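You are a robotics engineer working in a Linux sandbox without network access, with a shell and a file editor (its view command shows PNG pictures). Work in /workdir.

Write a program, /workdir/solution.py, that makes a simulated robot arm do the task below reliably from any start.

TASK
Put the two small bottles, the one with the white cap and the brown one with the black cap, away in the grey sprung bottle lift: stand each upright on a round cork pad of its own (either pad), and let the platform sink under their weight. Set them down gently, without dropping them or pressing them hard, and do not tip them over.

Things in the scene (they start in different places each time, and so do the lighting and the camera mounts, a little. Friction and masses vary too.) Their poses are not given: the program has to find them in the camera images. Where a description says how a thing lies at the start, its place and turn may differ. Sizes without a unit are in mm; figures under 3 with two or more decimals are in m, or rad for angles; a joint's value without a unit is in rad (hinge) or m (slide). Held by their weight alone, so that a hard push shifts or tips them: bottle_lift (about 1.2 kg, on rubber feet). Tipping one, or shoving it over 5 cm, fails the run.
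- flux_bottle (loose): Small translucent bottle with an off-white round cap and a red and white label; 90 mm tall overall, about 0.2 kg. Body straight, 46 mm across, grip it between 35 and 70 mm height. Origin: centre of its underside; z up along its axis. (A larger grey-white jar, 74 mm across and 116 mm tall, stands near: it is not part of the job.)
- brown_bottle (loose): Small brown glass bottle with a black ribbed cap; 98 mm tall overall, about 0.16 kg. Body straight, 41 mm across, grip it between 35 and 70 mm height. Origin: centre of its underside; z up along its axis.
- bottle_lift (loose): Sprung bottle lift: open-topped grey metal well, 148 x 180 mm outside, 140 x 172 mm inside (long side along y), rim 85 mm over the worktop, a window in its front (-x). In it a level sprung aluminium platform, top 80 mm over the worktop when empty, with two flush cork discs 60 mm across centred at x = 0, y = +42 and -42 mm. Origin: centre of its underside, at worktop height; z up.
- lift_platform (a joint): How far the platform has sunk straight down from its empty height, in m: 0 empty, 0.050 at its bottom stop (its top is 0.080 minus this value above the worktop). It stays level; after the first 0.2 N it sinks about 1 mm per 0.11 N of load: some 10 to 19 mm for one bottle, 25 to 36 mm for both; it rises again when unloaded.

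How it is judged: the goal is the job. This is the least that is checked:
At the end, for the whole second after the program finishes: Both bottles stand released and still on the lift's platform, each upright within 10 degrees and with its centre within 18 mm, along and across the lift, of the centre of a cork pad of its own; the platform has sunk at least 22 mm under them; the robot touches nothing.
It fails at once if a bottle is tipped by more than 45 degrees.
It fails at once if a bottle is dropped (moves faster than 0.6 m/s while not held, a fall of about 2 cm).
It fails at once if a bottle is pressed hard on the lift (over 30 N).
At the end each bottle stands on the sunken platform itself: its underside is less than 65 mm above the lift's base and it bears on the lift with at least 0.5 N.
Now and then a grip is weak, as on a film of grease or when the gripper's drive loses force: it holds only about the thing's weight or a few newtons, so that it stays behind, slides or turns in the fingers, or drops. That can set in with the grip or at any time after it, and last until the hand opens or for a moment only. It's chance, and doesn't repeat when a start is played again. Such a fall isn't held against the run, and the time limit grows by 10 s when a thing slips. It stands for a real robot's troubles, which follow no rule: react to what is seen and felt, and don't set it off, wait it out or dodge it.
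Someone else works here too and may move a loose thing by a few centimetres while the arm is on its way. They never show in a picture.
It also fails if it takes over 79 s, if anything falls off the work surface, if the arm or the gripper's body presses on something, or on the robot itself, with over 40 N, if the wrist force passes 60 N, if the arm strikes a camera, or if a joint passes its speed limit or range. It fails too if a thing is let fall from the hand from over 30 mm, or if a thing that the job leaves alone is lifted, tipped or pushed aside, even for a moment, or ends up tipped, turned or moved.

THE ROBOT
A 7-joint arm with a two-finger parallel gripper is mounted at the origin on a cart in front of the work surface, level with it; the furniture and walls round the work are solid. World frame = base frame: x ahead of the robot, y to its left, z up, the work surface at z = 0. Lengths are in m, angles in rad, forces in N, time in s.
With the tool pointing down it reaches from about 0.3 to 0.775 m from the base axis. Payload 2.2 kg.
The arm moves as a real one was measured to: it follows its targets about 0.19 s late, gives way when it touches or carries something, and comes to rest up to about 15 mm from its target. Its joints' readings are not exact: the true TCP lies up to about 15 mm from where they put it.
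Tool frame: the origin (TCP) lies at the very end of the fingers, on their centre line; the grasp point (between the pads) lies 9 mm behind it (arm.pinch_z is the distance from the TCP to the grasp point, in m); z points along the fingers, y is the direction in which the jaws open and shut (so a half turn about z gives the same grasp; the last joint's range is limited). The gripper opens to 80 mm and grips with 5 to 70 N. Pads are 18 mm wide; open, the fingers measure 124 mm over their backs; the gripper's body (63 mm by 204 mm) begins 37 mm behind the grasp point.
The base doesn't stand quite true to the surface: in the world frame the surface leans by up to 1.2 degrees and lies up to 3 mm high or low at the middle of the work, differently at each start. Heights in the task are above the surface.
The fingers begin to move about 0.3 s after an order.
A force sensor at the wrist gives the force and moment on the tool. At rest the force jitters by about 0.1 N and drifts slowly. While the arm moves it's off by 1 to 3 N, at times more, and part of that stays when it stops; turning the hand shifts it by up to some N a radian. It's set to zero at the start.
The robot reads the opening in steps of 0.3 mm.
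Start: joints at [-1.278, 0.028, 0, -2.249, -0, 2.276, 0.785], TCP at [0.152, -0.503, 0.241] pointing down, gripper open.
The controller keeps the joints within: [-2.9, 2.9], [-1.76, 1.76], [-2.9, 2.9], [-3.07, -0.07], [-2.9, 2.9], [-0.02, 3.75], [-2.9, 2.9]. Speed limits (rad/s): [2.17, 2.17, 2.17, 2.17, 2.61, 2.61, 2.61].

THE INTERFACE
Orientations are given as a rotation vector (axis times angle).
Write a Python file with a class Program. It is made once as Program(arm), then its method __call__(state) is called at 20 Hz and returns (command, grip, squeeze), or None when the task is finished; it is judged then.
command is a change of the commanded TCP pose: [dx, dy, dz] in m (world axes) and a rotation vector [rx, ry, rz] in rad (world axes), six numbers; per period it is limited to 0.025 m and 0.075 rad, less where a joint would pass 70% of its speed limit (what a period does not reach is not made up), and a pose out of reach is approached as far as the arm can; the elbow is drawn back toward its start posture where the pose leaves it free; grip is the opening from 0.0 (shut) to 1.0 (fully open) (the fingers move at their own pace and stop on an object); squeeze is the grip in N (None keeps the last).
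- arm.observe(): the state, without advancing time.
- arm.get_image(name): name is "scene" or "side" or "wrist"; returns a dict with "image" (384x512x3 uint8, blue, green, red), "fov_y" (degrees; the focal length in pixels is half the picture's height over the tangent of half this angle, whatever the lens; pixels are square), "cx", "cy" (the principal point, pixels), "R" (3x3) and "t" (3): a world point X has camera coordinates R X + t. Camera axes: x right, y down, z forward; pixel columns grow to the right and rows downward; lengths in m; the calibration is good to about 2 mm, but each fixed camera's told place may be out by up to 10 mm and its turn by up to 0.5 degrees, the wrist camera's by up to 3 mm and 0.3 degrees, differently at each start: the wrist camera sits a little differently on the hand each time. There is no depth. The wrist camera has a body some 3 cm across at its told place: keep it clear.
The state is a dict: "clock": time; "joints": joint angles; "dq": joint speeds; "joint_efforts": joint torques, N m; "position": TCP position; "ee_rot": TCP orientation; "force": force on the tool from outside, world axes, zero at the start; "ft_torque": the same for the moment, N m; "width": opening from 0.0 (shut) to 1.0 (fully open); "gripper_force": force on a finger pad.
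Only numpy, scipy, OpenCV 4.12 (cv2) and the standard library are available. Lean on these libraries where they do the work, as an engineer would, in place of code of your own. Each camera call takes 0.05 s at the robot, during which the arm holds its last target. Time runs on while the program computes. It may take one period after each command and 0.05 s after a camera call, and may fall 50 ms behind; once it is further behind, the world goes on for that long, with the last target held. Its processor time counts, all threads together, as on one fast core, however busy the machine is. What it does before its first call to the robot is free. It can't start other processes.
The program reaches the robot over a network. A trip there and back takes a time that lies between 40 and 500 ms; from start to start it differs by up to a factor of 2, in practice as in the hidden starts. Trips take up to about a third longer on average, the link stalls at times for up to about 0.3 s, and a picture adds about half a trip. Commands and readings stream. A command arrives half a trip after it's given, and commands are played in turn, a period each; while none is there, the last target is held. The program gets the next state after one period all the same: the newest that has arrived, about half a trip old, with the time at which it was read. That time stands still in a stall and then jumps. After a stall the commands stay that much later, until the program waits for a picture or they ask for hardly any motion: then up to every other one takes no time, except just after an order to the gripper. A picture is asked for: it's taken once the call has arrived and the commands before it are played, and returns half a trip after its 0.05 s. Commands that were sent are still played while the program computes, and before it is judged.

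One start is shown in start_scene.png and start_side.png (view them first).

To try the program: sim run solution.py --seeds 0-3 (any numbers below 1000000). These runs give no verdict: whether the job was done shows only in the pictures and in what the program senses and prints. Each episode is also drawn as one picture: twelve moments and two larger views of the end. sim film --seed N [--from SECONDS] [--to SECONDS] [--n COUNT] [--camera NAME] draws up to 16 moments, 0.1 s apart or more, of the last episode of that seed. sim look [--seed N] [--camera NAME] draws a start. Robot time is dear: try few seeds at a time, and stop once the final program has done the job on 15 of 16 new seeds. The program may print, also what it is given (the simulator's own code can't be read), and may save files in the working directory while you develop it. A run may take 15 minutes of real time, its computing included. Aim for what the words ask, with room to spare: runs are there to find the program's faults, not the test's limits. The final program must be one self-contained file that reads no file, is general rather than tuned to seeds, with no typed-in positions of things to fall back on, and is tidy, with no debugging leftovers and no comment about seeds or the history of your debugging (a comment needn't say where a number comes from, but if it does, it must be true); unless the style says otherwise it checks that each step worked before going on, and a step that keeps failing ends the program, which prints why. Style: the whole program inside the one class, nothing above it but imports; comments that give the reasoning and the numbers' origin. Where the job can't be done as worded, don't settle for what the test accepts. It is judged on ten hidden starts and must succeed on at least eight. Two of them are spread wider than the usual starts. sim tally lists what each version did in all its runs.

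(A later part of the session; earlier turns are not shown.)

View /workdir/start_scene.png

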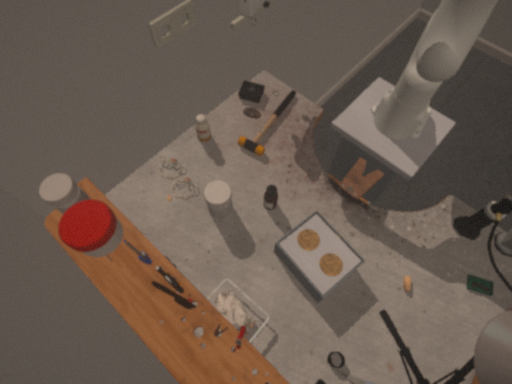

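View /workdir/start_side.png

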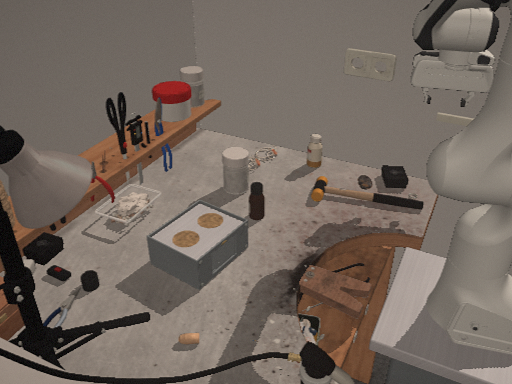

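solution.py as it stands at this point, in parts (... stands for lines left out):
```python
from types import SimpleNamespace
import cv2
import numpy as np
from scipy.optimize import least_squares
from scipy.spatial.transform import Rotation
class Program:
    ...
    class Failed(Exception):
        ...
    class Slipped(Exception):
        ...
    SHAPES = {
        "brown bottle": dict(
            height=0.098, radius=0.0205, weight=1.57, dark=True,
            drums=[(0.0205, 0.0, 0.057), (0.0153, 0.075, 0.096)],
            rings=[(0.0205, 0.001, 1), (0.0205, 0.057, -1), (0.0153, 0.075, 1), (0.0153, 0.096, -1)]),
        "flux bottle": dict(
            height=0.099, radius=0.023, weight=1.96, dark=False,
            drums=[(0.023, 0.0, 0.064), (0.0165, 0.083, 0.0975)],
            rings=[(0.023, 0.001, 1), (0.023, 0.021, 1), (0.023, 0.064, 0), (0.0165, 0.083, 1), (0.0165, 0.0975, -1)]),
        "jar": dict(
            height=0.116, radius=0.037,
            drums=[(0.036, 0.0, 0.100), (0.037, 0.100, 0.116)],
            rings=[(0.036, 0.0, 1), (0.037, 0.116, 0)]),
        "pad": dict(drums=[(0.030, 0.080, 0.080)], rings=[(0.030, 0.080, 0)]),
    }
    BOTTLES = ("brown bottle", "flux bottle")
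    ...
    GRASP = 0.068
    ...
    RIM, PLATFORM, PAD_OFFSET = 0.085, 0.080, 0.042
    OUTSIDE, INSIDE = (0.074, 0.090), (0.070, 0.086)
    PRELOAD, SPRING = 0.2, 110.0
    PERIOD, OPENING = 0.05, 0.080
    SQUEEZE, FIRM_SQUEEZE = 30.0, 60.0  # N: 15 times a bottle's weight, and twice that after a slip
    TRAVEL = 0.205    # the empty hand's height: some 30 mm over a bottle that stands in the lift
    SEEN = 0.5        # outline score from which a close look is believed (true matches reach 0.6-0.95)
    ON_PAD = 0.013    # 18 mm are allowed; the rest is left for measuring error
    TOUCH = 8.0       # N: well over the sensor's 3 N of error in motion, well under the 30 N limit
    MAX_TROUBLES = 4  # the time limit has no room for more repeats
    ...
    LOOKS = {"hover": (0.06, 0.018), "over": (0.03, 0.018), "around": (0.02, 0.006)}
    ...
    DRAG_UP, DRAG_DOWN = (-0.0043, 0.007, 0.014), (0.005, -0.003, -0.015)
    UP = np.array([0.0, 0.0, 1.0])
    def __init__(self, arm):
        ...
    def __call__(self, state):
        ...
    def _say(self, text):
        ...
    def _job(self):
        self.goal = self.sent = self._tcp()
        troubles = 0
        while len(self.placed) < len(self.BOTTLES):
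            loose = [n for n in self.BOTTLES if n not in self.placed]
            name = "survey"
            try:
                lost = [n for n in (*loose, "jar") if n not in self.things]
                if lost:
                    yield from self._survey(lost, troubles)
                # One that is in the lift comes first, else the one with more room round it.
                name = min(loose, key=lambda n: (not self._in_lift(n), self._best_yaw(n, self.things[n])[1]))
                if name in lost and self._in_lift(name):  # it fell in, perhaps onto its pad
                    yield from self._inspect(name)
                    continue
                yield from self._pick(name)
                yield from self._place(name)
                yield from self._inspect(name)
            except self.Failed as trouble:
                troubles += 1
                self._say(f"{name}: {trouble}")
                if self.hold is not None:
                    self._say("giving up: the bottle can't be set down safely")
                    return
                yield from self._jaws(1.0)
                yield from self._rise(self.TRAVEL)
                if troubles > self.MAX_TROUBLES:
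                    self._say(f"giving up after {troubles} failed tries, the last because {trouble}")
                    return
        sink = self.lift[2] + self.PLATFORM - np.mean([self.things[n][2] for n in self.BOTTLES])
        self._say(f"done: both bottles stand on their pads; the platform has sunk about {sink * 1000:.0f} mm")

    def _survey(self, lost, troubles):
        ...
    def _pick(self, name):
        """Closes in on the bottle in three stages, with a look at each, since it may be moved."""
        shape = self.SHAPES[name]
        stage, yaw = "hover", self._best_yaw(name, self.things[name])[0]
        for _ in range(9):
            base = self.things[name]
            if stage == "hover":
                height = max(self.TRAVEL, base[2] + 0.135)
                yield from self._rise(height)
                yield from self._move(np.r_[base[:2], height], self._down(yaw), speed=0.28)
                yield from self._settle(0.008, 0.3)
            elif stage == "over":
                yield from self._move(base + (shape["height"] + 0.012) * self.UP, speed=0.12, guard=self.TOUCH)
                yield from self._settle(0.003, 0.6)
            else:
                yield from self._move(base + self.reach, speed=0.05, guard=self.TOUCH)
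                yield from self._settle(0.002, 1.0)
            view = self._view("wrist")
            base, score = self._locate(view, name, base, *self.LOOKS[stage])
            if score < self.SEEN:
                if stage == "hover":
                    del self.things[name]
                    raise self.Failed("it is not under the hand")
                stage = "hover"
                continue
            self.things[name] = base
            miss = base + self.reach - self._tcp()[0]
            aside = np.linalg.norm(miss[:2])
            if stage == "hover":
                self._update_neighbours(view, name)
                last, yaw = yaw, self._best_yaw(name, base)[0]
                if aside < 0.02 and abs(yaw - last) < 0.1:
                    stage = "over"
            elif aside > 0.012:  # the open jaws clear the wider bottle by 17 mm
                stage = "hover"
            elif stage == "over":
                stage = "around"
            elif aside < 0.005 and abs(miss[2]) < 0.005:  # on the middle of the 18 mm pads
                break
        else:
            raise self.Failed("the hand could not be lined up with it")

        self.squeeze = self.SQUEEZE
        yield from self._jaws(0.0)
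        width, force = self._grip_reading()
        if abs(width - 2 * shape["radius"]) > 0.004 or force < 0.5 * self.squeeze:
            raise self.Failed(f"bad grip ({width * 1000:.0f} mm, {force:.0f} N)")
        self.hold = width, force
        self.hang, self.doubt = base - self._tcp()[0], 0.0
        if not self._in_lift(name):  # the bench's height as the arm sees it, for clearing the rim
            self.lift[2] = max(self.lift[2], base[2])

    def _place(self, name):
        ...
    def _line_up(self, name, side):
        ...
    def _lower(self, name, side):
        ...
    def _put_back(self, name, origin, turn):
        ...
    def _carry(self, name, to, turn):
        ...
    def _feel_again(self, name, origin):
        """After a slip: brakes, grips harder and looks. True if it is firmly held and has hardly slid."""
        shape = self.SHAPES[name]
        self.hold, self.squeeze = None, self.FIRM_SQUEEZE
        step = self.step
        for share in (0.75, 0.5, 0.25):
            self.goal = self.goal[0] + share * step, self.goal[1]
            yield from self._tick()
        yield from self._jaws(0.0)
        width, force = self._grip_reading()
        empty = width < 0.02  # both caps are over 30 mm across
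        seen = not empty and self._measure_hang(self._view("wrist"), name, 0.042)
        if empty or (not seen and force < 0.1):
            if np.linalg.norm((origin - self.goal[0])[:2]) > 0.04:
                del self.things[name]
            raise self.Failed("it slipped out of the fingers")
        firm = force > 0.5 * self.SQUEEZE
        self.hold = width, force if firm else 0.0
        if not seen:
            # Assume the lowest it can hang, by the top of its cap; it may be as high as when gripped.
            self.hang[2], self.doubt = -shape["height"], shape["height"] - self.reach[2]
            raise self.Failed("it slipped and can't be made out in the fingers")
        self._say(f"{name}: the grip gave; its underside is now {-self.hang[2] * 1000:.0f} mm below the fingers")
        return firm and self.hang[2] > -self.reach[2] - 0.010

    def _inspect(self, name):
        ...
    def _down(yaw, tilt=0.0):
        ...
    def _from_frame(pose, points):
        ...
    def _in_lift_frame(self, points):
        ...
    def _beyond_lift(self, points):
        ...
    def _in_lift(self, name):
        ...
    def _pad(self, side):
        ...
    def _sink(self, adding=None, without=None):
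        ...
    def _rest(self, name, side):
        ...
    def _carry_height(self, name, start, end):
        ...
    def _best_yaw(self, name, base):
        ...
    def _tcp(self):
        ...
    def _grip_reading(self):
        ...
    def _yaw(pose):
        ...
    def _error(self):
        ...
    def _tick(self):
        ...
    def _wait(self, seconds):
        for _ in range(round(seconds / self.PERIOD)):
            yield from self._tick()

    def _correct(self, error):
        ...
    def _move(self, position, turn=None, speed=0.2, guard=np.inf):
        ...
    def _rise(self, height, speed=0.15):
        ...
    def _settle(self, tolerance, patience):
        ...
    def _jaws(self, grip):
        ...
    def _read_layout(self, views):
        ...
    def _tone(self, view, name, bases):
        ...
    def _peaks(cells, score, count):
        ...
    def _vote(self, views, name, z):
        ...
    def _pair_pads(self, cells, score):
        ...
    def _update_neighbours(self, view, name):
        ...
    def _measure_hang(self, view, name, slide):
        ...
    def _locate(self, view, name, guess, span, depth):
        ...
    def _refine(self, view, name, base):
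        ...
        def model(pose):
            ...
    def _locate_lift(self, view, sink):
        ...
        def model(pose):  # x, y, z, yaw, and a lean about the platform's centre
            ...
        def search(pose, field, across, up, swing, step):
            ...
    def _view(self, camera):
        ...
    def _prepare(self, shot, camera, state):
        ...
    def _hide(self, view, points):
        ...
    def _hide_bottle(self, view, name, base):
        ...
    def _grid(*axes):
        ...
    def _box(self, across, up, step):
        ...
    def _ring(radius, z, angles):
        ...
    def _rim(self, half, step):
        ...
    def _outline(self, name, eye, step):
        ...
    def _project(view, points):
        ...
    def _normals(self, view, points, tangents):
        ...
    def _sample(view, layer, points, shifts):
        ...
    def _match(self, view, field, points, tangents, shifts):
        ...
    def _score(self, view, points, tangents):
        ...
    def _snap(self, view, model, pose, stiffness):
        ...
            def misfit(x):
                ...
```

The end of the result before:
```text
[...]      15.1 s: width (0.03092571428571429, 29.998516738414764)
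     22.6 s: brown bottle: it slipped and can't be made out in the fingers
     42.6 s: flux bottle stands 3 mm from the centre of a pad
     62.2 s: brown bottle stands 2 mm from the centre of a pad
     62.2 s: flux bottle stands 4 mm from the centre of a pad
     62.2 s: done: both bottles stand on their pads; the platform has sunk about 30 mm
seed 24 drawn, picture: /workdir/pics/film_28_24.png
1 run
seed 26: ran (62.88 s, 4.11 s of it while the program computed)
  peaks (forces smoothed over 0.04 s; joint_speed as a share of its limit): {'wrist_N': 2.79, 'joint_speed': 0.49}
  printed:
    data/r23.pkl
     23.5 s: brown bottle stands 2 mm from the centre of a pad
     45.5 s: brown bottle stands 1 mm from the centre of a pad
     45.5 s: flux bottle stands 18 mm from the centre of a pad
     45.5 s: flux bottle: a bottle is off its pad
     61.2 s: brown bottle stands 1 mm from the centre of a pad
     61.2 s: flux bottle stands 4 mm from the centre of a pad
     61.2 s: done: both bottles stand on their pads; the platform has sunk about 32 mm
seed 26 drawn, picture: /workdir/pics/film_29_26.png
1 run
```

```bash
cd /workdir; python3 - <<'E'
s=open('solution.py').read()
a='''            yield from self._tick()
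        yield from self._jaws(0.0)
        width, force = self._grip_reading()
        empty'''
assert a in s
s=s.replace(a,a.replace("        yield from self._jaws","        yield from self._wait(0.2)  # the arm's lag\n        yield from self._jaws"))
open('solution.py','w').write(s)
E
sed -n 1,345p solution.py; awk 'length>120{print FILENAME": "FNR": "length}' solution.py; python3 -m pyflakes solution.py 2>&1 | head
```

```text
from types import SimpleNamespace

import cv2
import numpy as np
from scipy.optimize import least_squares
from scipy.spatial.transform import Rotation


class Program:
    """Stands the two small bottles on the cork pads of the sprung lift.

    Things are found by matching their outlines to the edges in the pictures, which shadows and
    the colour of the light hardly disturb. All three cameras give a rough layout. Every grasp
    and set-down is then steered by the wrist camera: it shares the arm's own position error,
    so that error cancels. The steps are generators that yield one command per period.
    """

    class Failed(Exception):
        """A step did not work."""

    class Slipped(Exception):
        """The jaws moved or lost force while they held a bottle."""

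    # Heights, body radii and weights (N) are the task's, except that the flux bottle, given as 90 mm
    # tall, measures 99 mm in the pictures. The rest of each outline was measured in pictures too.
    # Drums are (radius, bottom, top), the last being the cap. Rings are (radius, height, half that
    # shows as an edge: 1 near, -1 far, 0 both).
    SHAPES = {
        "brown bottle": dict(
            height=0.098, radius=0.0205, weight=1.57, dark=True,
            drums=[(0.0205, 0.0, 0.057), (0.0153, 0.075, 0.096)],
            rings=[(0.0205, 0.001, 1), (0.0205, 0.057, -1), (0.0153, 0.075, 1), (0.0153, 0.096, -1)]),
        "flux bottle": dict(
            height=0.099, radius=0.023, weight=1.96, dark=False,
            drums=[(0.023, 0.0, 0.064), (0.0165, 0.083, 0.0975)],
            rings=[(0.023, 0.001, 1), (0.023, 0.021, 1), (0.023, 0.064, 0), (0.0165, 0.083, 1), (0.0165, 0.0975, -1)]),
        "jar": dict(
            height=0.116, radius=0.037,
            drums=[(0.036, 0.0, 0.100), (0.037, 0.100, 0.116)],
            rings=[(0.036, 0.0, 1), (0.037, 0.116, 0)]),
        "pad": dict(drums=[(0.030, 0.080, 0.080)], rings=[(0.030, 0.080, 0)]),
    }
    BOTTLES = ("brown bottle", "flux bottle")
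    # The gripper's body begins 37 mm behind the grasp point, so from above only the top of the
    # allowed 35-70 mm band can be used: this height leaves 6-7 mm between the body and the cap.
    GRASP = 0.068

    # The lift, from the task: heights, the pads' offset, half sizes, and the spring in N/m.
    RIM, PLATFORM, PAD_OFFSET = 0.085, 0.080, 0.042
    OUTSIDE, INSIDE = (0.074, 0.090), (0.070, 0.086)
    PRELOAD, SPRING = 0.2, 110.0

    PERIOD, OPENING = 0.05, 0.080
    SQUEEZE, FIRM_SQUEEZE = 30.0, 60.0  # N: 15 times a bottle's weight, and twice that after a slip
    TRAVEL = 0.205    # the empty hand's height: some 30 mm over a bottle that stands in the lift
    SEEN = 0.5        # outline score from which a close look is believed (true matches reach 0.6-0.95)
    ON_PAD = 0.013    # 18 mm are allowed; the rest is left for measuring error
    TOUCH = 8.0       # N: well over the sensor's 3 N of error in motion, well under the 30 N limit
    MAX_TROUBLES = 4  # the time limit has no room for more repeats
    # How far each look before a grasp searches, sideways and in height. The first must cover a
    # move of a few cm and the arm's 15 mm of error; only from close by is the height well seen.
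    LOOKS = {"hover": (0.06, 0.018), "over": (0.03, 0.018), "around": (0.02, 0.006)}
    # Joint friction leaves the arm short of its target. Measured offsets that make up for it on
    # the way up and on the way down: outward from the base, upward, and pitch.
    DRAG_UP, DRAG_DOWN = (-0.0043, 0.007, 0.014), (0.005, -0.003, -0.015)
    UP = np.array([0.0, 0.0, 1.0])

    def __init__(self, arm):
        cv2.setNumThreads(1)     # processor time is counted over all threads
        self.arm = arm
        self.reach = (self.GRASP - arm.pinch_z) * self.UP  # from a bottle's underside to the TCP holding it
        self.state = None
        self.grip, self.squeeze = 1.0, self.SQUEEZE
        self.goal = None         # (position, rotation) where the TCP should be
        self.sent = None         # the commanded pose: the goal plus the trim
        self.step = np.zeros(3)  # the last change of the commanded position
        self.trim = np.zeros(6)
        self.drag = None         # which of the friction offsets the trim was last set to
        self.things = {}         # name -> centre of its underside
        self.lift = None         # x, y, z, yaw
        self.placed = set()
        self.hold = None         # jaw width and pad force expected while a bottle is carried
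        self.hang = None         # from the TCP to the carried bottle's underside
        self.doubt = 0.0         # how much higher than that it may be
        self.steps = self._job()

    def __call__(self, state):
        self.state = state
        command = next(self.steps, None)
        return None if command is None else (command, self.grip, self.squeeze)

    def _say(self, text):
        print(f"{self.state['clock']:5.1f} s: {text}")

    # ---------------------------------------------------------------------------- the job

    def _job(self):
        self.goal = self.sent = self._tcp()
        troubles = 0
        while len(self.placed) < len(self.BOTTLES):
            loose = [n for n in self.BOTTLES if n not in self.placed]
            name = "survey"
            try:
                lost = [n for n in (*loose, "jar") if n not in self.things]
                if lost:
                    yield from self._survey(lost, troubles)
                # One that is in the lift comes first, else the one with more room round it.
                name = min(loose, key=lambda n: (not self._in_lift(n), self._best_yaw(n, self.things[n])[1]))
                if name in lost and self._in_lift(name):  # it fell in, perhaps onto its pad
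                    yield from self._inspect(name)
                    continue
                yield from self._pick(name)
                yield from self._place(name)
                yield from self._inspect(name)
            except self.Failed as trouble:
                troubles += 1
                self._say(f"{name}: {trouble}")
                if self.hold is not None:
                    self._say("giving up: the bottle can't be set down safely")
                    return
                yield from self._jaws(1.0)
                yield from self._rise(self.TRAVEL)
                if troubles > self.MAX_TROUBLES:
                    self._say(f"giving up after {troubles} failed tries, the last because {trouble}")
                    return
        sink = self.lift[2] + self.PLATFORM - np.mean([self.things[n][2] for n in self.BOTTLES])
        self._say(f"done: both bottles stand on their pads; the platform has sunk about {sink * 1000:.0f} mm")

    def _survey(self, lost, troubles):
        """Finds the lift, the jar and the loose bottles roughly, from half a metre up."""
        # The hand is tilted by the camera's own slant, so that the camera looks straight down and
        # nothing hides behind the jar. Repeats look from the left and the right in turn.
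        if troubles == 0:
            y = -0.20
        elif self.goal[0][2] > 0.4:
            y = -0.28 if self.goal[0][1] > -0.1 else 0.05
        else:
            y = np.clip(self.goal[0][1], -0.28, 0.05)
        yield from self._move(np.array([0.52, y, 0.50]), self._down(0.0, tilt=0.36), speed=0.3)
        yield from self._wait(0.4)
        self._read_layout([self._view(camera) for camera in ("wrist", "scene", "side")])
        for name in lost:
            if name not in self.things:
                raise self.Failed(f"no upright {name} is to be seen; it may have fallen over")

    def _pick(self, name):
        """Closes in on the bottle in three stages, with a look at each, since it may be moved."""
        shape = self.SHAPES[name]
        stage, yaw = "hover", self._best_yaw(name, self.things[name])[0]
        for _ in range(9):
            base = self.things[name]
            if stage == "hover":
                height = max(self.TRAVEL, base[2] + 0.135)
                yield from self._rise(height)
                yield from self._move(np.r_[base[:2], height], self._down(yaw), speed=0.28)
                yield from self._settle(0.008, 0.3)
            elif stage == "over":
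                yield from self._move(base + (shape["height"] + 0.012) * self.UP, speed=0.12, guard=self.TOUCH)
                yield from self._settle(0.003, 0.6)
            else:
                yield from self._move(base + self.reach, speed=0.05, guard=self.TOUCH)
                yield from self._settle(0.002, 1.0)
            view = self._view("wrist")
            base, score = self._locate(view, name, base, *self.LOOKS[stage])
            if score < self.SEEN:
                if stage == "hover":
                    del self.things[name]
                    raise self.Failed("it is not under the hand")
                stage = "hover"
                continue
            self.things[name] = base
            miss = base + self.reach - self._tcp()[0]
            aside = np.linalg.norm(miss[:2])
            if stage == "hover":
                self._update_neighbours(view, name)
                last, yaw = yaw, self._best_yaw(name, base)[0]
                if aside < 0.02 and abs(yaw - last) < 0.1:
                    stage = "over"
            elif aside > 0.012:  # the open jaws clear the wider bottle by 17 mm
                stage = "hover"
            elif stage == "over":
                stage = "around"
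            elif aside < 0.005 and abs(miss[2]) < 0.005:  # on the middle of the 18 mm pads
                break
        else:
            raise self.Failed("the hand could not be lined up with it")

        self.squeeze = self.SQUEEZE
        yield from self._jaws(0.0)
        width, force = self._grip_reading()
        if abs(width - 2 * shape["radius"]) > 0.004 or force < 0.5 * self.squeeze:
            raise self.Failed(f"bad grip ({width * 1000:.0f} mm, {force:.0f} N)")
        self.hold = width, force
        self.hang, self.doubt = base - self._tcp()[0], 0.0
        if not self._in_lift(name):  # the bench's height as the arm sees it, for clearing the rim
            self.lift[2] = max(self.lift[2], base[2])

    def _place(self, name):
        """Takes the held bottle to its pad; if that goes wrong, back to where it stood."""
        origin, turn = self.things[name], self.goal[1]
        # The pad farther from the other bottle, so that neither is carried over the other.
        other = self.things.get(next(n for n in self.BOTTLES if n != name), origin)
        side = max((-1, 1), key=lambda s: np.linalg.norm((self._pad(s) - other)[:2]))
        trouble, slipped, lined_up = None, False, False
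        for _ in range(12):  # a slow slide over the shoulder is felt several times
            try:
                if slipped:
                    slipped = False
                    sound = yield from self._feel_again(name, origin)
                    # A doubtful grip is ended at the nearer of the two places known to be clear.
                    back, on = (np.linalg.norm((p - self.goal[0])[:2]) for p in (origin, self._pad(side)))
                    if not sound and back < on:
                        trouble = self.Failed("it was put back after a slip")
                if trouble:
                    yield from self._put_back(name, origin, turn)
                else:
                    if not lined_up:
                        yield from self._line_up(name, side)
                        lined_up = True
                    yield from self._lower(name, side)
                break
            except self.Slipped:
                slipped = True
            except self.Failed as failure:
                if self.hold is None or trouble:
                    raise
                trouble = failure
        else:
            raise self.Failed("it keeps slipping")
        self.things[name] = self._tcp()[0] + self.hang
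        self.hold = None
        yield from self._jaws(1.0)
        if trouble:
            raise trouble

    def _line_up(self, name, side):
        """Brings the bottle over its pad and just above the rim, where both are still well seen."""
        for _ in range(5):
            pad = self._pad(side)
            if np.linalg.norm((pad - self.hang - self.goal[0])[:2]) > 0.02:
                yield from self._carry(name, pad, self._down(self._best_yaw(name, self._rest(name, side))[0]))
                yield from self._wait(0.35)
            elif self.goal[0][2] + self.hang[2] < self.lift[2] + self.RIM:  # taken from inside the lift
                yield from self._rise(self.lift[2] + self.RIM + 0.02 - self.hang[2], speed=0.11)
                yield from self._wait(0.35)
            view = self._view("wrist")
            self._measure_hang(view, name, 0.024)  # it can slide about that far before the jaws feel it
            base = self._tcp()[0] + self.hang
            self._hide_bottle(view, name, base)
            self._locate_lift(view, self._sink(without=name))
            miss = np.r_[self._pad(side)[:2], self.lift[2] + self.RIM + 0.008] - base
            if np.linalg.norm(miss[:2]) < 0.007 and miss[2] > -0.008:
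                return
            target = base + miss - self.hang
            if np.linalg.norm((target - self.goal[0])[:2]) <= 0.02:
                yield from self._move(target, speed=0.07, guard=self.TOUCH)
                yield from self._settle(0.004, 0.3)
        raise self.Failed("it could not be lined up with its pad")

    def _lower(self, name, side):
        """Lowers the bottle onto its pad, and on to where the spring bears all of its weight.

        Let go there, it neither falls nor is thrown up. The depth comes from the spring's rate:
        the force sensor's error in motion is as large as a bottle's weight.
        """
        yield from self._move(self._rest(name, side) - self.hang, speed=0.03, guard=self.TOUCH)
        yield from self._settle(0.003, 0.6)
        if abs(self._error()[2]) > 0.008:
            raise self.Failed("the hand did not get down to the platform")

    def _put_back(self, name, origin, turn):
        """Sets the bottle down where it was taken from; slowly at the end, as the bench is hard."""
        if np.linalg.norm((origin - self.goal[0])[:2]) > 0.012:
            yield from self._carry(name, origin, turn)
        target = np.r_[origin[:2], origin[2] - self.hang[2]]
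        if self.goal[0][2] > target[2] + 0.010:
            yield from self._move(target + 0.010 * self.UP, turn, speed=0.1)
        try:
            yield from self._move(target - self.doubt * self.UP, turn, speed=0.015, guard=0.6 * self.TOUCH)
        except self.Failed:
            pass  # it has touched down, which is the aim
        yield from self._settle(0.002, 0.4)

    def _carry(self, name, to, turn):
        """Straight up, then across, no higher than needed in case the bottle should fall."""
        height = self._carry_height(name, self.goal[0], to) - self.hang[2]
        yield from self._rise(height, speed=0.11)
        yield from self._move(np.r_[to[:2], height], turn, speed=0.18, guard=2 * self.TOUCH)

    def _feel_again(self, name, origin):
        """After a slip: brakes, grips harder and looks. True if it is firmly held and has hardly slid."""
        shape = self.SHAPES[name]
        self.hold, self.squeeze = None, self.FIRM_SQUEEZE
        step = self.step
        for share in (0.75, 0.5, 0.25):
            self.goal = self.goal[0] + share * step, self.goal[1]
            yield from self._tick()
        yield from self._wait(0.2)  # the arm's lag
        yield from self._jaws(0.0)
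        width, force = self._grip_reading()
        empty = width < 0.02  # both caps are over 30 mm across
        seen = not empty and self._measure_hang(self._view("wrist"), name, 0.042)
        if empty or (not seen and force < 0.1):
            if np.linalg.norm((origin - self.goal[0])[:2]) > 0.04:
                del self.things[name]
            raise self.Failed("it slipped out of the fingers")
        firm = force > 0.5 * self.SQUEEZE
        self.hold = width, force if firm else 0.0
        if not seen:
            # Assume the lowest it can hang, by the top of its cap; it may be as high as when gripped.
            self.hang[2], self.doubt = -shape["height"], shape["height"] - self.reach[2]
            raise self.Failed("it slipped and can't be made out in the fingers")
        self._say(f"{name}: the grip gave; its underside is now {-self.hang[2] * 1000:.0f} mm below the fingers")
        return firm and self.hang[2] > -self.reach[2] - 0.010

    def _inspect(self, name):
        """Checks from above that each bottle in the lift stands on a pad of its own."""
        inside = [n for n in self.BOTTLES if n == name or n in self.placed]
        base = self.things[name]
        # With two, from high enough for the camera to see past the nearer one.
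        height = base[2] + (0.14 if len(inside) == 1 else 0.23)
        yield from self._rise(height)
        if np.linalg.norm((base - self.goal[0])[:2]) > 0.02:
            yield from self._move(np.r_[base[:2], height], self._down(self._best_yaw(name, base)[0]), speed=0.28)
        yield from self._wait(0.35)
        view = self._view("wrist")
        self.placed.clear()
        level = self.lift[2] + self.PLATFORM - self._sink()
        for n in sorted(inside, key=lambda n: np.linalg.norm(self.things[n] - view.eye)):
            base, score = self._locate(view, n, np.r_[self.things[n][:2], level], 0.04, 0.012)
            if score < self.SEEN - 0.1:  # the lift's own edges crowd the outline
                del self.things[n]
                raise self.Failed(f"the {n} is not seen upright in the lift")
            self.things[n] = base
            self._hide_bottle(view, n, base)
        self._locate_lift(view, self._sink())
        taken = set()
        for n in inside:
            x, y = self._in_lift_frame(self.things[n])[:2]
            off = max(abs(x), abs(abs(y) - self.PAD_OFFSET))
            self._say(f"{n} stands {off * 1000:.0f} mm from the centre of a pad")
            if off < self.ON_PAD and np.sign(y) not in taken:
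                taken.add(np.sign(y))
                self.placed.add(n)
        if len(self.placed) < len(inside):
```

```bash
cd /workdir; python3 - <<'E'
s=open('solution.py').read()
def rep(a,b):
    global s
    assert s.count(a)==1,a
    s=s.replace(a,b)
rep('''                if name in lost and self._in_lift(name):  # it fell in, perhaps onto its pad
                    yield from self._inspect(name)
                    continue
                yield from self._pick(name)
                yield from self._place(name)
''','''                # What is in the lift already, having fallen in, is looked at before it is touched.
                if not self._in_lift(name) or name in self.off_pad:
                    self.off_pad.discard(name)
                    delivered.discard(name)
                    yield from self._pick(name)
                    yield from self._place(name)
                    delivered.add(name)
''')
rep("        troubles = 0\n","        troubles, delivered = 0, set()\n")
rep('''the last because {trouble}")
                    return
''','''the last because {trouble}")
                    return
                if len(delivered) == len(self.BOTTLES) and self.state["clock"] > self.LAST_REPAIR:
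                    self._say("giving up: both are set down, but there is no time left to put that right")
                    return
''')
rep('''    # How far each look''','''    LAST_REPAIR = 60  # s: moving a bottle within the lift takes about 16 of the 79
    # How far each look''')
rep("        self.placed = set()\n","        self.placed = set()      # bottles seen to stand on their pads\n        self.off_pad = set()     # bottles seen in the lift, but not on a pad of their own\n")
rep("inside = [n for n in self.BOTTLES if n == name or n in self.placed]","inside = [n for n in self.BOTTLES if self._in_lift(n)]")
rep('''        if len(self.placed) < len(inside):
''','''        self.off_pad = set(inside) - self.placed
        if self.off_pad:
''')
open('solution.py','w').write(s)
E
sim run solution.py --seeds 100-107
```

```text
seed 100: ran (40.85 s, 2.23 s of it while the program computed)
  peaks (forces smoothed over 0.04 s; joint_speed as a share of its limit): {'wrist_N': 2.94, 'joint_speed': 0.41}
  printed:
     21.3 s: flux bottle stands 2 mm from the centre of a pad
     39.4 s: brown bottle stands 2 mm from the centre of a pad
     39.4 s: flux bottle stands 4 mm from the centre of a pad
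     39.4 s: done: both bottles stand on their pads; the platform has sunk about 34 mm
seed 101: ran (51.55 s, 2.4 s of it while the program computed)
  peaks (forces smoothed over 0.04 s; joint_speed as a share of its limit): {'wrist_N': 2.75, 'joint_speed': 0.58}
  printed:
     20.0 s: brown bottle stands 2 mm from the centre of a pad
     30.3 s: flux bottle: it slipped out of the fingers
     50.0 s: brown bottle stands 1 mm from the centre of a pad
     50.0 s: flux bottle stands 1 mm from the centre of a pad
     50.0 s: done: both bottles stand on their pads; the platform has sunk about 32 mm
seed 102: ran (54.24 s, 2.58 s of it while the program computed)
  peaks (forces smoothed over 0.04 s; joint_speed as a share of its limit): {'wrist_N': 2.92, 'joint_speed': 0.58}; upsets: ['flux_bottle was moved 26 mm at 5.6 s']
  printed:
     22.5 s: flux bottle stands 1 mm from the centre of a pad
     32.1 s: brown bottle: the grip gave; its underside is now 60 mm below the fingers
     32.9 s: brown bottle: the grip gave; its underside is now 61 mm below the fingers
     34.5 s: brown bottle: it was put back after a slip
     52.8 s: brown bottle stands 1 mm from the centre of a pad
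     52.8 s: flux bottle stands 4 mm from the centre of a pad
     52.8 s: done: both bottles stand on their pads; the platform has sunk about 34 mm
seed 103: ran (41.06 s, 2.32 s of it while the program computed)
  peaks (forces smoothed over 0.04 s; joint_speed as a share of its limit): {'wrist_N': 3.13, 'joint_speed': 0.57}; upsets: ['flux_bottle was moved 18 mm at 5.6 s']
  printed:
     20.3 s: flux bottle stands 2 mm from the centre of a pad
     39.6 s: brown bottle stands 1 mm from the centre of a pad
     39.6 s: flux bottle stands 3 mm from the centre of a pad
     39.6 s: done: both bottles stand on their pads; the platform has sunk about 34 mm
seed 104: ran (44.26 s, 2.2 s of it while the program computed)
  peaks (forces smoothed over 0.04 s; joint_speed as a share of its limit): {'wrist_N': 2.69, 'joint_speed': 0.56}
  printed:
     23.3 s: brown bottle stands 3 mm from the centre of a pad
     42.7 s: brown bottle stands 3 mm from the centre of a pad
     42.7 s: flux bottle stands 1 mm from the centre of a pad
     42.7 s: done: both bottles stand on their pads; the platform has sunk about 33 mm
seed 105: ran (55.49 s, 2.6 s of it while the program computed)
  peaks (forces smoothed over 0.04 s; joint_speed as a share of its limit): {'wrist_N': 2.88, 'joint_speed': 0.46}; upsets: ['flux_bottle was moved 29 mm at 24.4 s']
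  printed:
     21.9 s: brown bottle stands 3 mm from the centre of a pad
     33.3 s: flux bottle: the grip gave; its underside is now 59 mm below the fingers
     35.4 s: flux bottle: it was put back after a slip
     54.0 s: brown bottle stands 3 mm from the centre of a pad
     54.0 s: flux bottle stands 1 mm from the centre of a pad
     54.0 s: done: both bottles stand on their pads; the platform has sunk about 33 mm
seed 106: ran (43.11 s, 2.29 s of it while the program computed)
  peaks (forces smoothed over 0.04 s; joint_speed as a share of its limit): {'wrist_N': 2.92, 'joint_speed': 0.52}
  printed:
     21.9 s: flux bottle stands 4 mm from the centre of a pad
     41.6 s: brown bottle stands 4 mm from the centre of a pad
     41.6 s: flux bottle stands 3 mm from the centre of a pad
     41.6 s: done: both bottles stand on their pads; the platform has sunk about 25 mm
seed 107: ran (41.86 s, 2.24 s of it while the program computed)
  peaks (forces smoothed over 0.04 s; joint_speed as a share of its limit): {'wrist_N': 2.73, 'joint_speed': 0.44}
  printed:
     22.5 s: brown bottle stands 0 mm from the centre of a pad
     40.4 s: brown bottle stands 1 mm from the centre of a pad
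     40.4 s: flux bottle stands 0 mm from the centre of a pad
     40.4 s: done: both bottles stand on their pads; the platform has sunk about 30 mm
seed 100 drawn, picture: /workdir/pics/film_37_100.png
seed 101 drawn, picture: /workdir/pics/film_37_101.png
seed 102 drawn, picture: /workdir/pics/film_37_102.png
seed 103 drawn, picture: /workdir/pics/film_37_103.png
seed 104 drawn, picture: /workdir/pics/film_37_104.png
seed 105 drawn, picture: /workdir/pics/film_37_105.png
seed 106 drawn, picture: /workdir/pics/film_37_106.png
seed 107 drawn, picture: /workdir/pics/film_37_107.png
8 run
```

```bash
cd /workdir; sim film --seed 101 --from 28.3 --to 31.3 --n 12 --camera side; python3 -c "
import cv2,numpy as np
o=[cv2.resize(cv2.imread(f'pics/film_37_{s}.png')[675:],None,fx=.8,fy=.8) for s in range(100,108)]
cv2.imwrite('a.png',np.vstack([np.hstack(o[i:i+2]) for i in range(0,8,2)]))"; cp $(ls -t pics/part_*101.png | head -1) b.png
```

View /workdir/a.png

View /workdir/b.png

```text
picture: /workdir/pics/part_1_101.png
```

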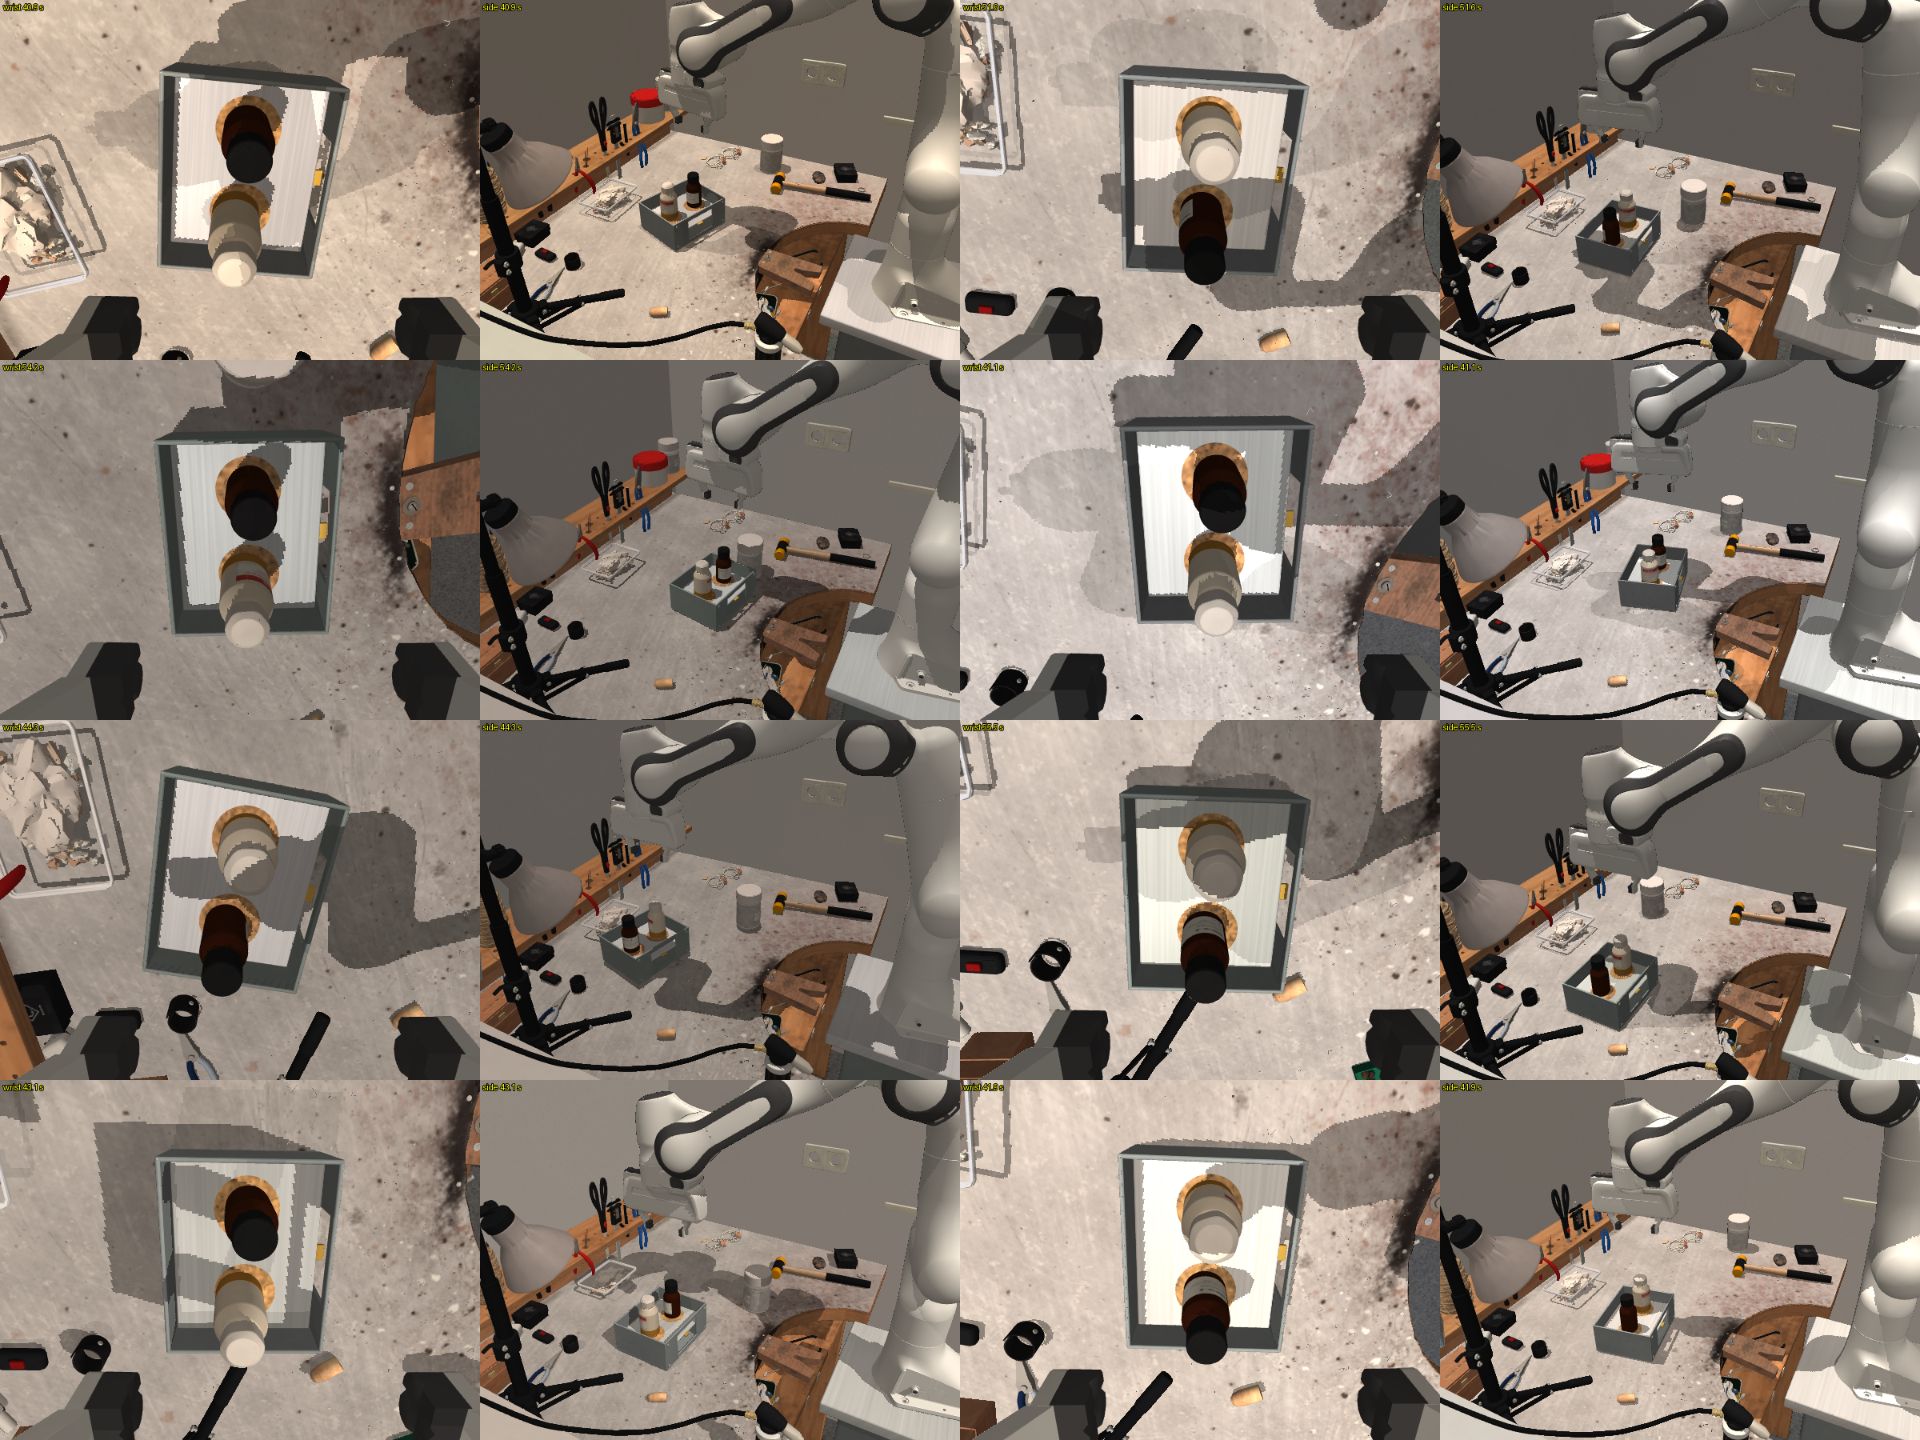

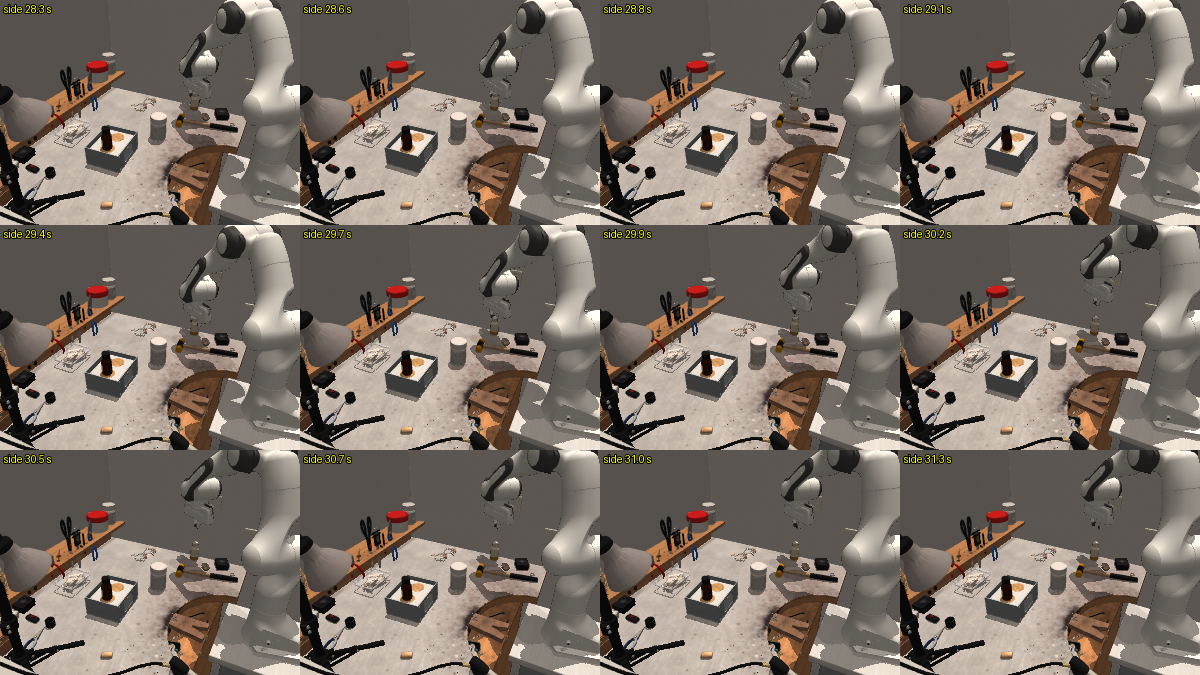

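```bash
cd /workdir; sim run solution.py --seeds 108-115; python3 -c "
import cv2,numpy as np,glob
o=[cv2.resize(cv2.imread(glob.glob(f'pics/film_*_{s}.png')[0])[675:],None,fx=.8,fy=.8) for s in range(108,116)]
cv2.imwrite('a.png',np.vstack([np.hstack(o[i:i+2]) for i in range(0,8,2)]))"
```

View /workdir/a.png

```text
seed 108: ran (41.83 s, 1.93 s of it while the program computed)
  peaks (forces smoothed over 0.04 s; joint_speed as a share of its limit): {'wrist_N': 3.09, 'joint_speed': 0.56}; upsets: ['flux_bottle was moved 27 mm at 5.4 s']
  printed:
     21.5 s: flux bottle stands 3 mm from the centre of a pad
     40.3 s: brown bottle stands 3 mm from the centre of a pad
     40.3 s: flux bottle stands 4 mm from the centre of a pad
     40.3 s: done: both bottles stand on their pads; the platform has sunk about 30 mm
seed 109: ran (42.19 s, 2.27 s of it while the program computed)
  peaks (forces smoothed over 0.04 s; joint_speed as a share of its limit): {'wrist_N': 2.64, 'joint_speed': 0.56}
  printed:
     22.1 s: brown bottle stands 2 mm from the centre of a pad
     40.7 s: brown bottle stands 2 mm from the centre of a pad
     40.7 s: flux bottle stands 1 mm from the centre of a pad
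     40.7 s: done: both bottles stand on their pads; the platform has sunk about 29 mm
seed 110: ran (42.63 s, 2.27 s of it while the program computed)
  peaks (forces smoothed over 0.04 s; joint_speed as a share of its limit): {'wrist_N': 3.03, 'joint_speed': 0.45}
  printed:
     23.2 s: brown bottle stands 3 mm from the centre of a pad
     41.1 s: brown bottle stands 3 mm from the centre of a pad
     41.1 s: flux bottle stands 3 mm from the centre of a pad
     41.1 s: done: both bottles stand on their pads; the platform has sunk about 34 mm
seed 111: ran (51.96 s, 2.48 s of it while the program computed)
  peaks (forces smoothed over 0.04 s; joint_speed as a share of its limit): {'wrist_N': 3.03, 'joint_speed': 0.56}
  printed:
     12.9 s: flux bottle: the grip gave; its underside is now 60 mm below the fingers
     14.5 s: flux bottle: it was put back after a slip
     32.0 s: flux bottle stands 2 mm from the centre of a pad
     50.5 s: brown bottle stands 2 mm from the centre of a pad
     50.5 s: flux bottle stands 3 mm from the centre of a pad
     50.5 s: done: both bottles stand on their pads; the platform has sunk about 34 mm
seed 112: ran (45.63 s, 2.39 s of it while the program computed)
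  peaks (forces smoothed over 0.04 s; joint_speed as a share of its limit): {'wrist_N': 3.14, 'joint_speed': 0.52}
  printed:
     21.0 s: flux bottle stands 3 mm from the centre of a pad
     44.1 s: brown bottle stands 4 mm from the centre of a pad
     44.1 s: flux bottle stands 3 mm from the centre of a pad
     44.1 s: done: both bottles stand on their pads; the platform has sunk about 27 mm
seed 113: ran (42.4 s, 2.28 s of it while the program computed)
  peaks (forces smoothed over 0.04 s; joint_speed as a share of its limit): {'wrist_N': 3.07, 'joint_speed': 0.34}
  printed:
     21.3 s: brown bottle stands 1 mm from the centre of a pad
     41.0 s: brown bottle stands 2 mm from the centre of a pad
     41.0 s: flux bottle stands 1 mm from the centre of a pad
     41.0 s: done: both bottles stand on their pads; the platform has sunk about 33 mm
seed 114: ran (40.64 s, 2.22 s of it while the program computed)
  peaks (forces smoothed over 0.04 s; joint_speed as a share of its limit): {'wrist_N': 3.17, 'joint_speed': 0.55}
  printed:
     21.0 s: flux bottle stands 1 mm from the centre of a pad
     39.2 s: brown bottle stands 4 mm from the centre of a pad
     39.2 s: flux bottle stands 1 mm from the centre of a pad
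     39.2 s: done: both bottles stand on their pads; the platform has sunk about 28 mm
seed 115: ran (43.0 s, 2.38 s of it while the program computed)
  peaks (forces smoothed over 0.04 s; joint_speed as a share of its limit): {'wrist_N': 2.9, 'joint_speed': 0.47}
  printed:
     21.1 s: brown bottle stands 1 mm from the centre of a pad
     30.9 s: flux bottle: the grip gave; its underside is now 61 mm below the fingers
     41.5 s: brown bottle stands 1 mm from the centre of a pad
     41.5 s: flux bottle stands 2 mm from the centre of a pad
     41.5 s: done: both bottles stand on their pads; the platform has sunk about 31 mm
seed 108 drawn, picture: /workdir/pics/film_45_108.png
seed 109 drawn, picture: /workdir/pics/film_45_109.png
seed 110 drawn, picture: /workdir/pics/film_45_110.png
seed 111 drawn, picture: /workdir/pics/film_45_111.png
seed 112 drawn, picture: /workdir/pics/film_45_112.png
seed 113 drawn, picture: /workdir/pics/film_45_113.png
seed 114 drawn, picture: /workdir/pics/film_45_114.png
seed 115 drawn, picture: /workdir/pics/film_45_115.png
8 run
```

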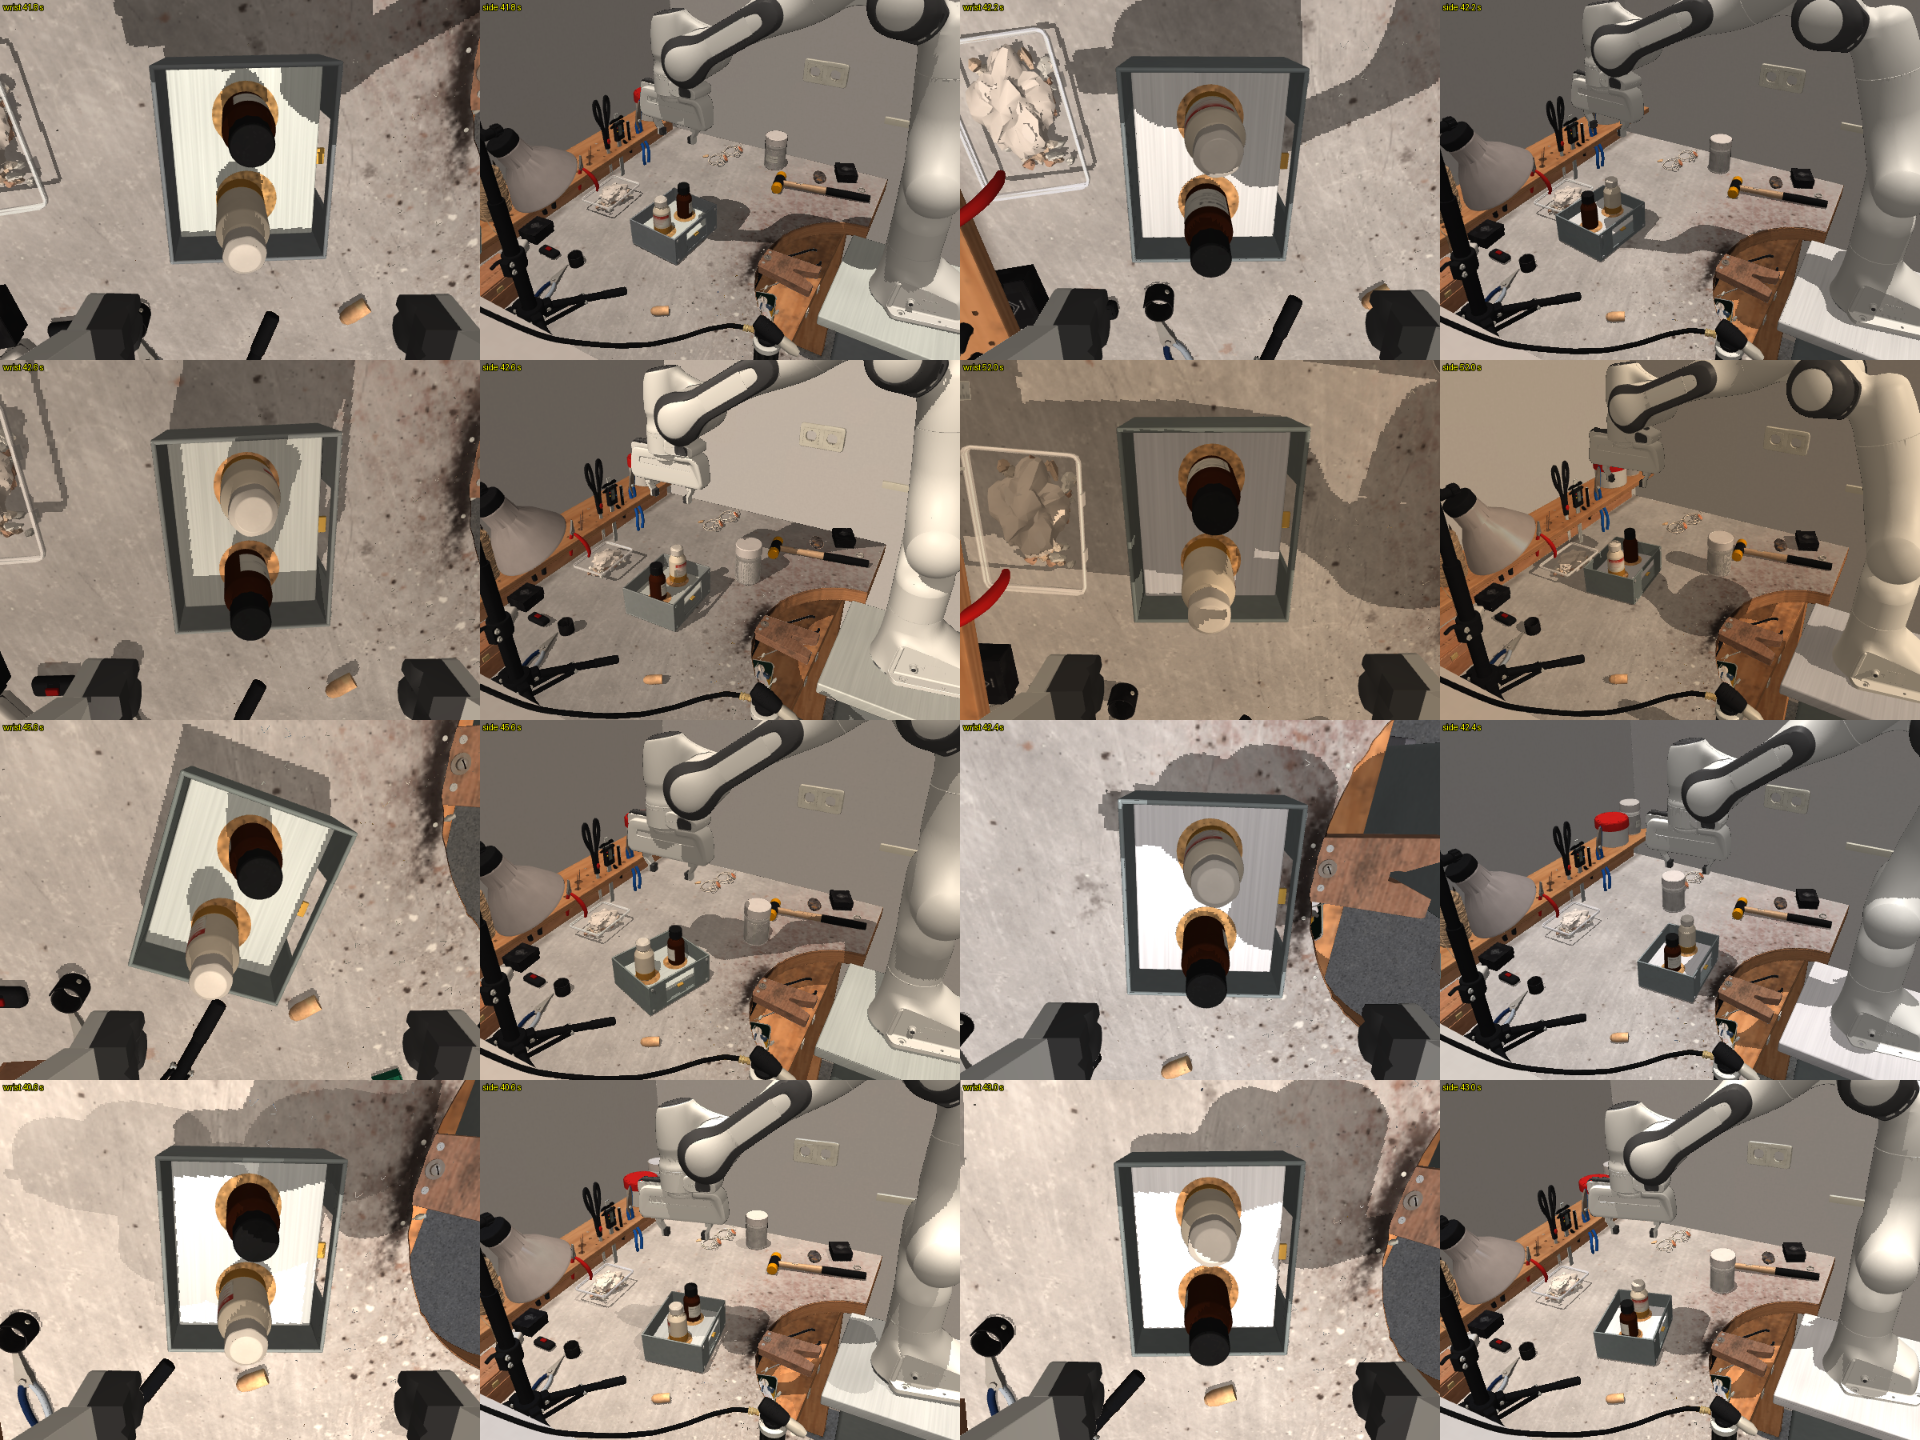

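```bash
cd /workdir; sim tally; grep -n -i -E "seed|debug|pickle|open\(" solution.py; python3 -c "
import ast;print([type(n).__name__ for n in ast.parse(open('solution.py').read()).body])"; wc -l solution.py
```

```text
versions 1-4: 12 runs
version 5, dev.py: 4 runs, on seeds 8-11; peak wrist force 3 N, highest fall 0 mm, largest shift of a thing to be left alone 0 mm
version 6, dev.py: 4 runs, on seeds 12-15; peak wrist force 3 N, highest fall 0 mm, largest shift of a thing to be left alone 0 mm
version 7, fault_20.py: 1 runs, on seeds 20; peak wrist force 3 N, highest fall 0 mm, largest shift of a thing to be left alone 0 mm
version 8, fault_21.py: 1 runs, on seeds 21; peak wrist force 5 N, highest fall 0 mm, largest shift of a thing to be left alone 0 mm
version 9, fault_22.py: 1 runs, on seeds 22; peak wrist force 3 N, highest fall 100 mm, largest shift of a thing to be left alone 0 mm
version 10, fault_23.py: 1 runs, on seeds 23; peak wrist force 3 N, highest fall 8 mm, largest shift of a thing to be left alone 0 mm
version 11, fault_24.py: 1 runs, on seeds 24; peak wrist force 1 N, highest fall 0 mm, largest shift of a thing to be left alone 0 mm
version 12, fault_25.py: 1 runs, on seeds 25; peak wrist force 3 N, highest fall 0 mm, largest shift of a thing to be left alone 0 mm
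version 13, fault_26.py: 1 runs, on seeds 26; peak wrist force 3 N, highest fall 0 mm, largest shift of a thing to be left alone 0 mm
version 14, fault_24.py: 1 runs, on seeds 24; peak wrist force 3 N, highest fall 0 mm, largest shift of a thing to be left alone 0 mm
version 15, fault_26.py: 1 runs, on seeds 26; peak wrist force 3 N, highest fall 0 mm, largest shift of a thing to be left alone 0 mm
version 16, solution.py as it stands: 16 runs, on seeds 100-115; peak wrist force 3 N, highest fall 0 mm, largest shift of a thing to be left alone 0 mm
['ImportFrom', 'Import', 'Import', 'ImportFrom', 'ImportFrom', 'ClassDef']
851 solution.py
```

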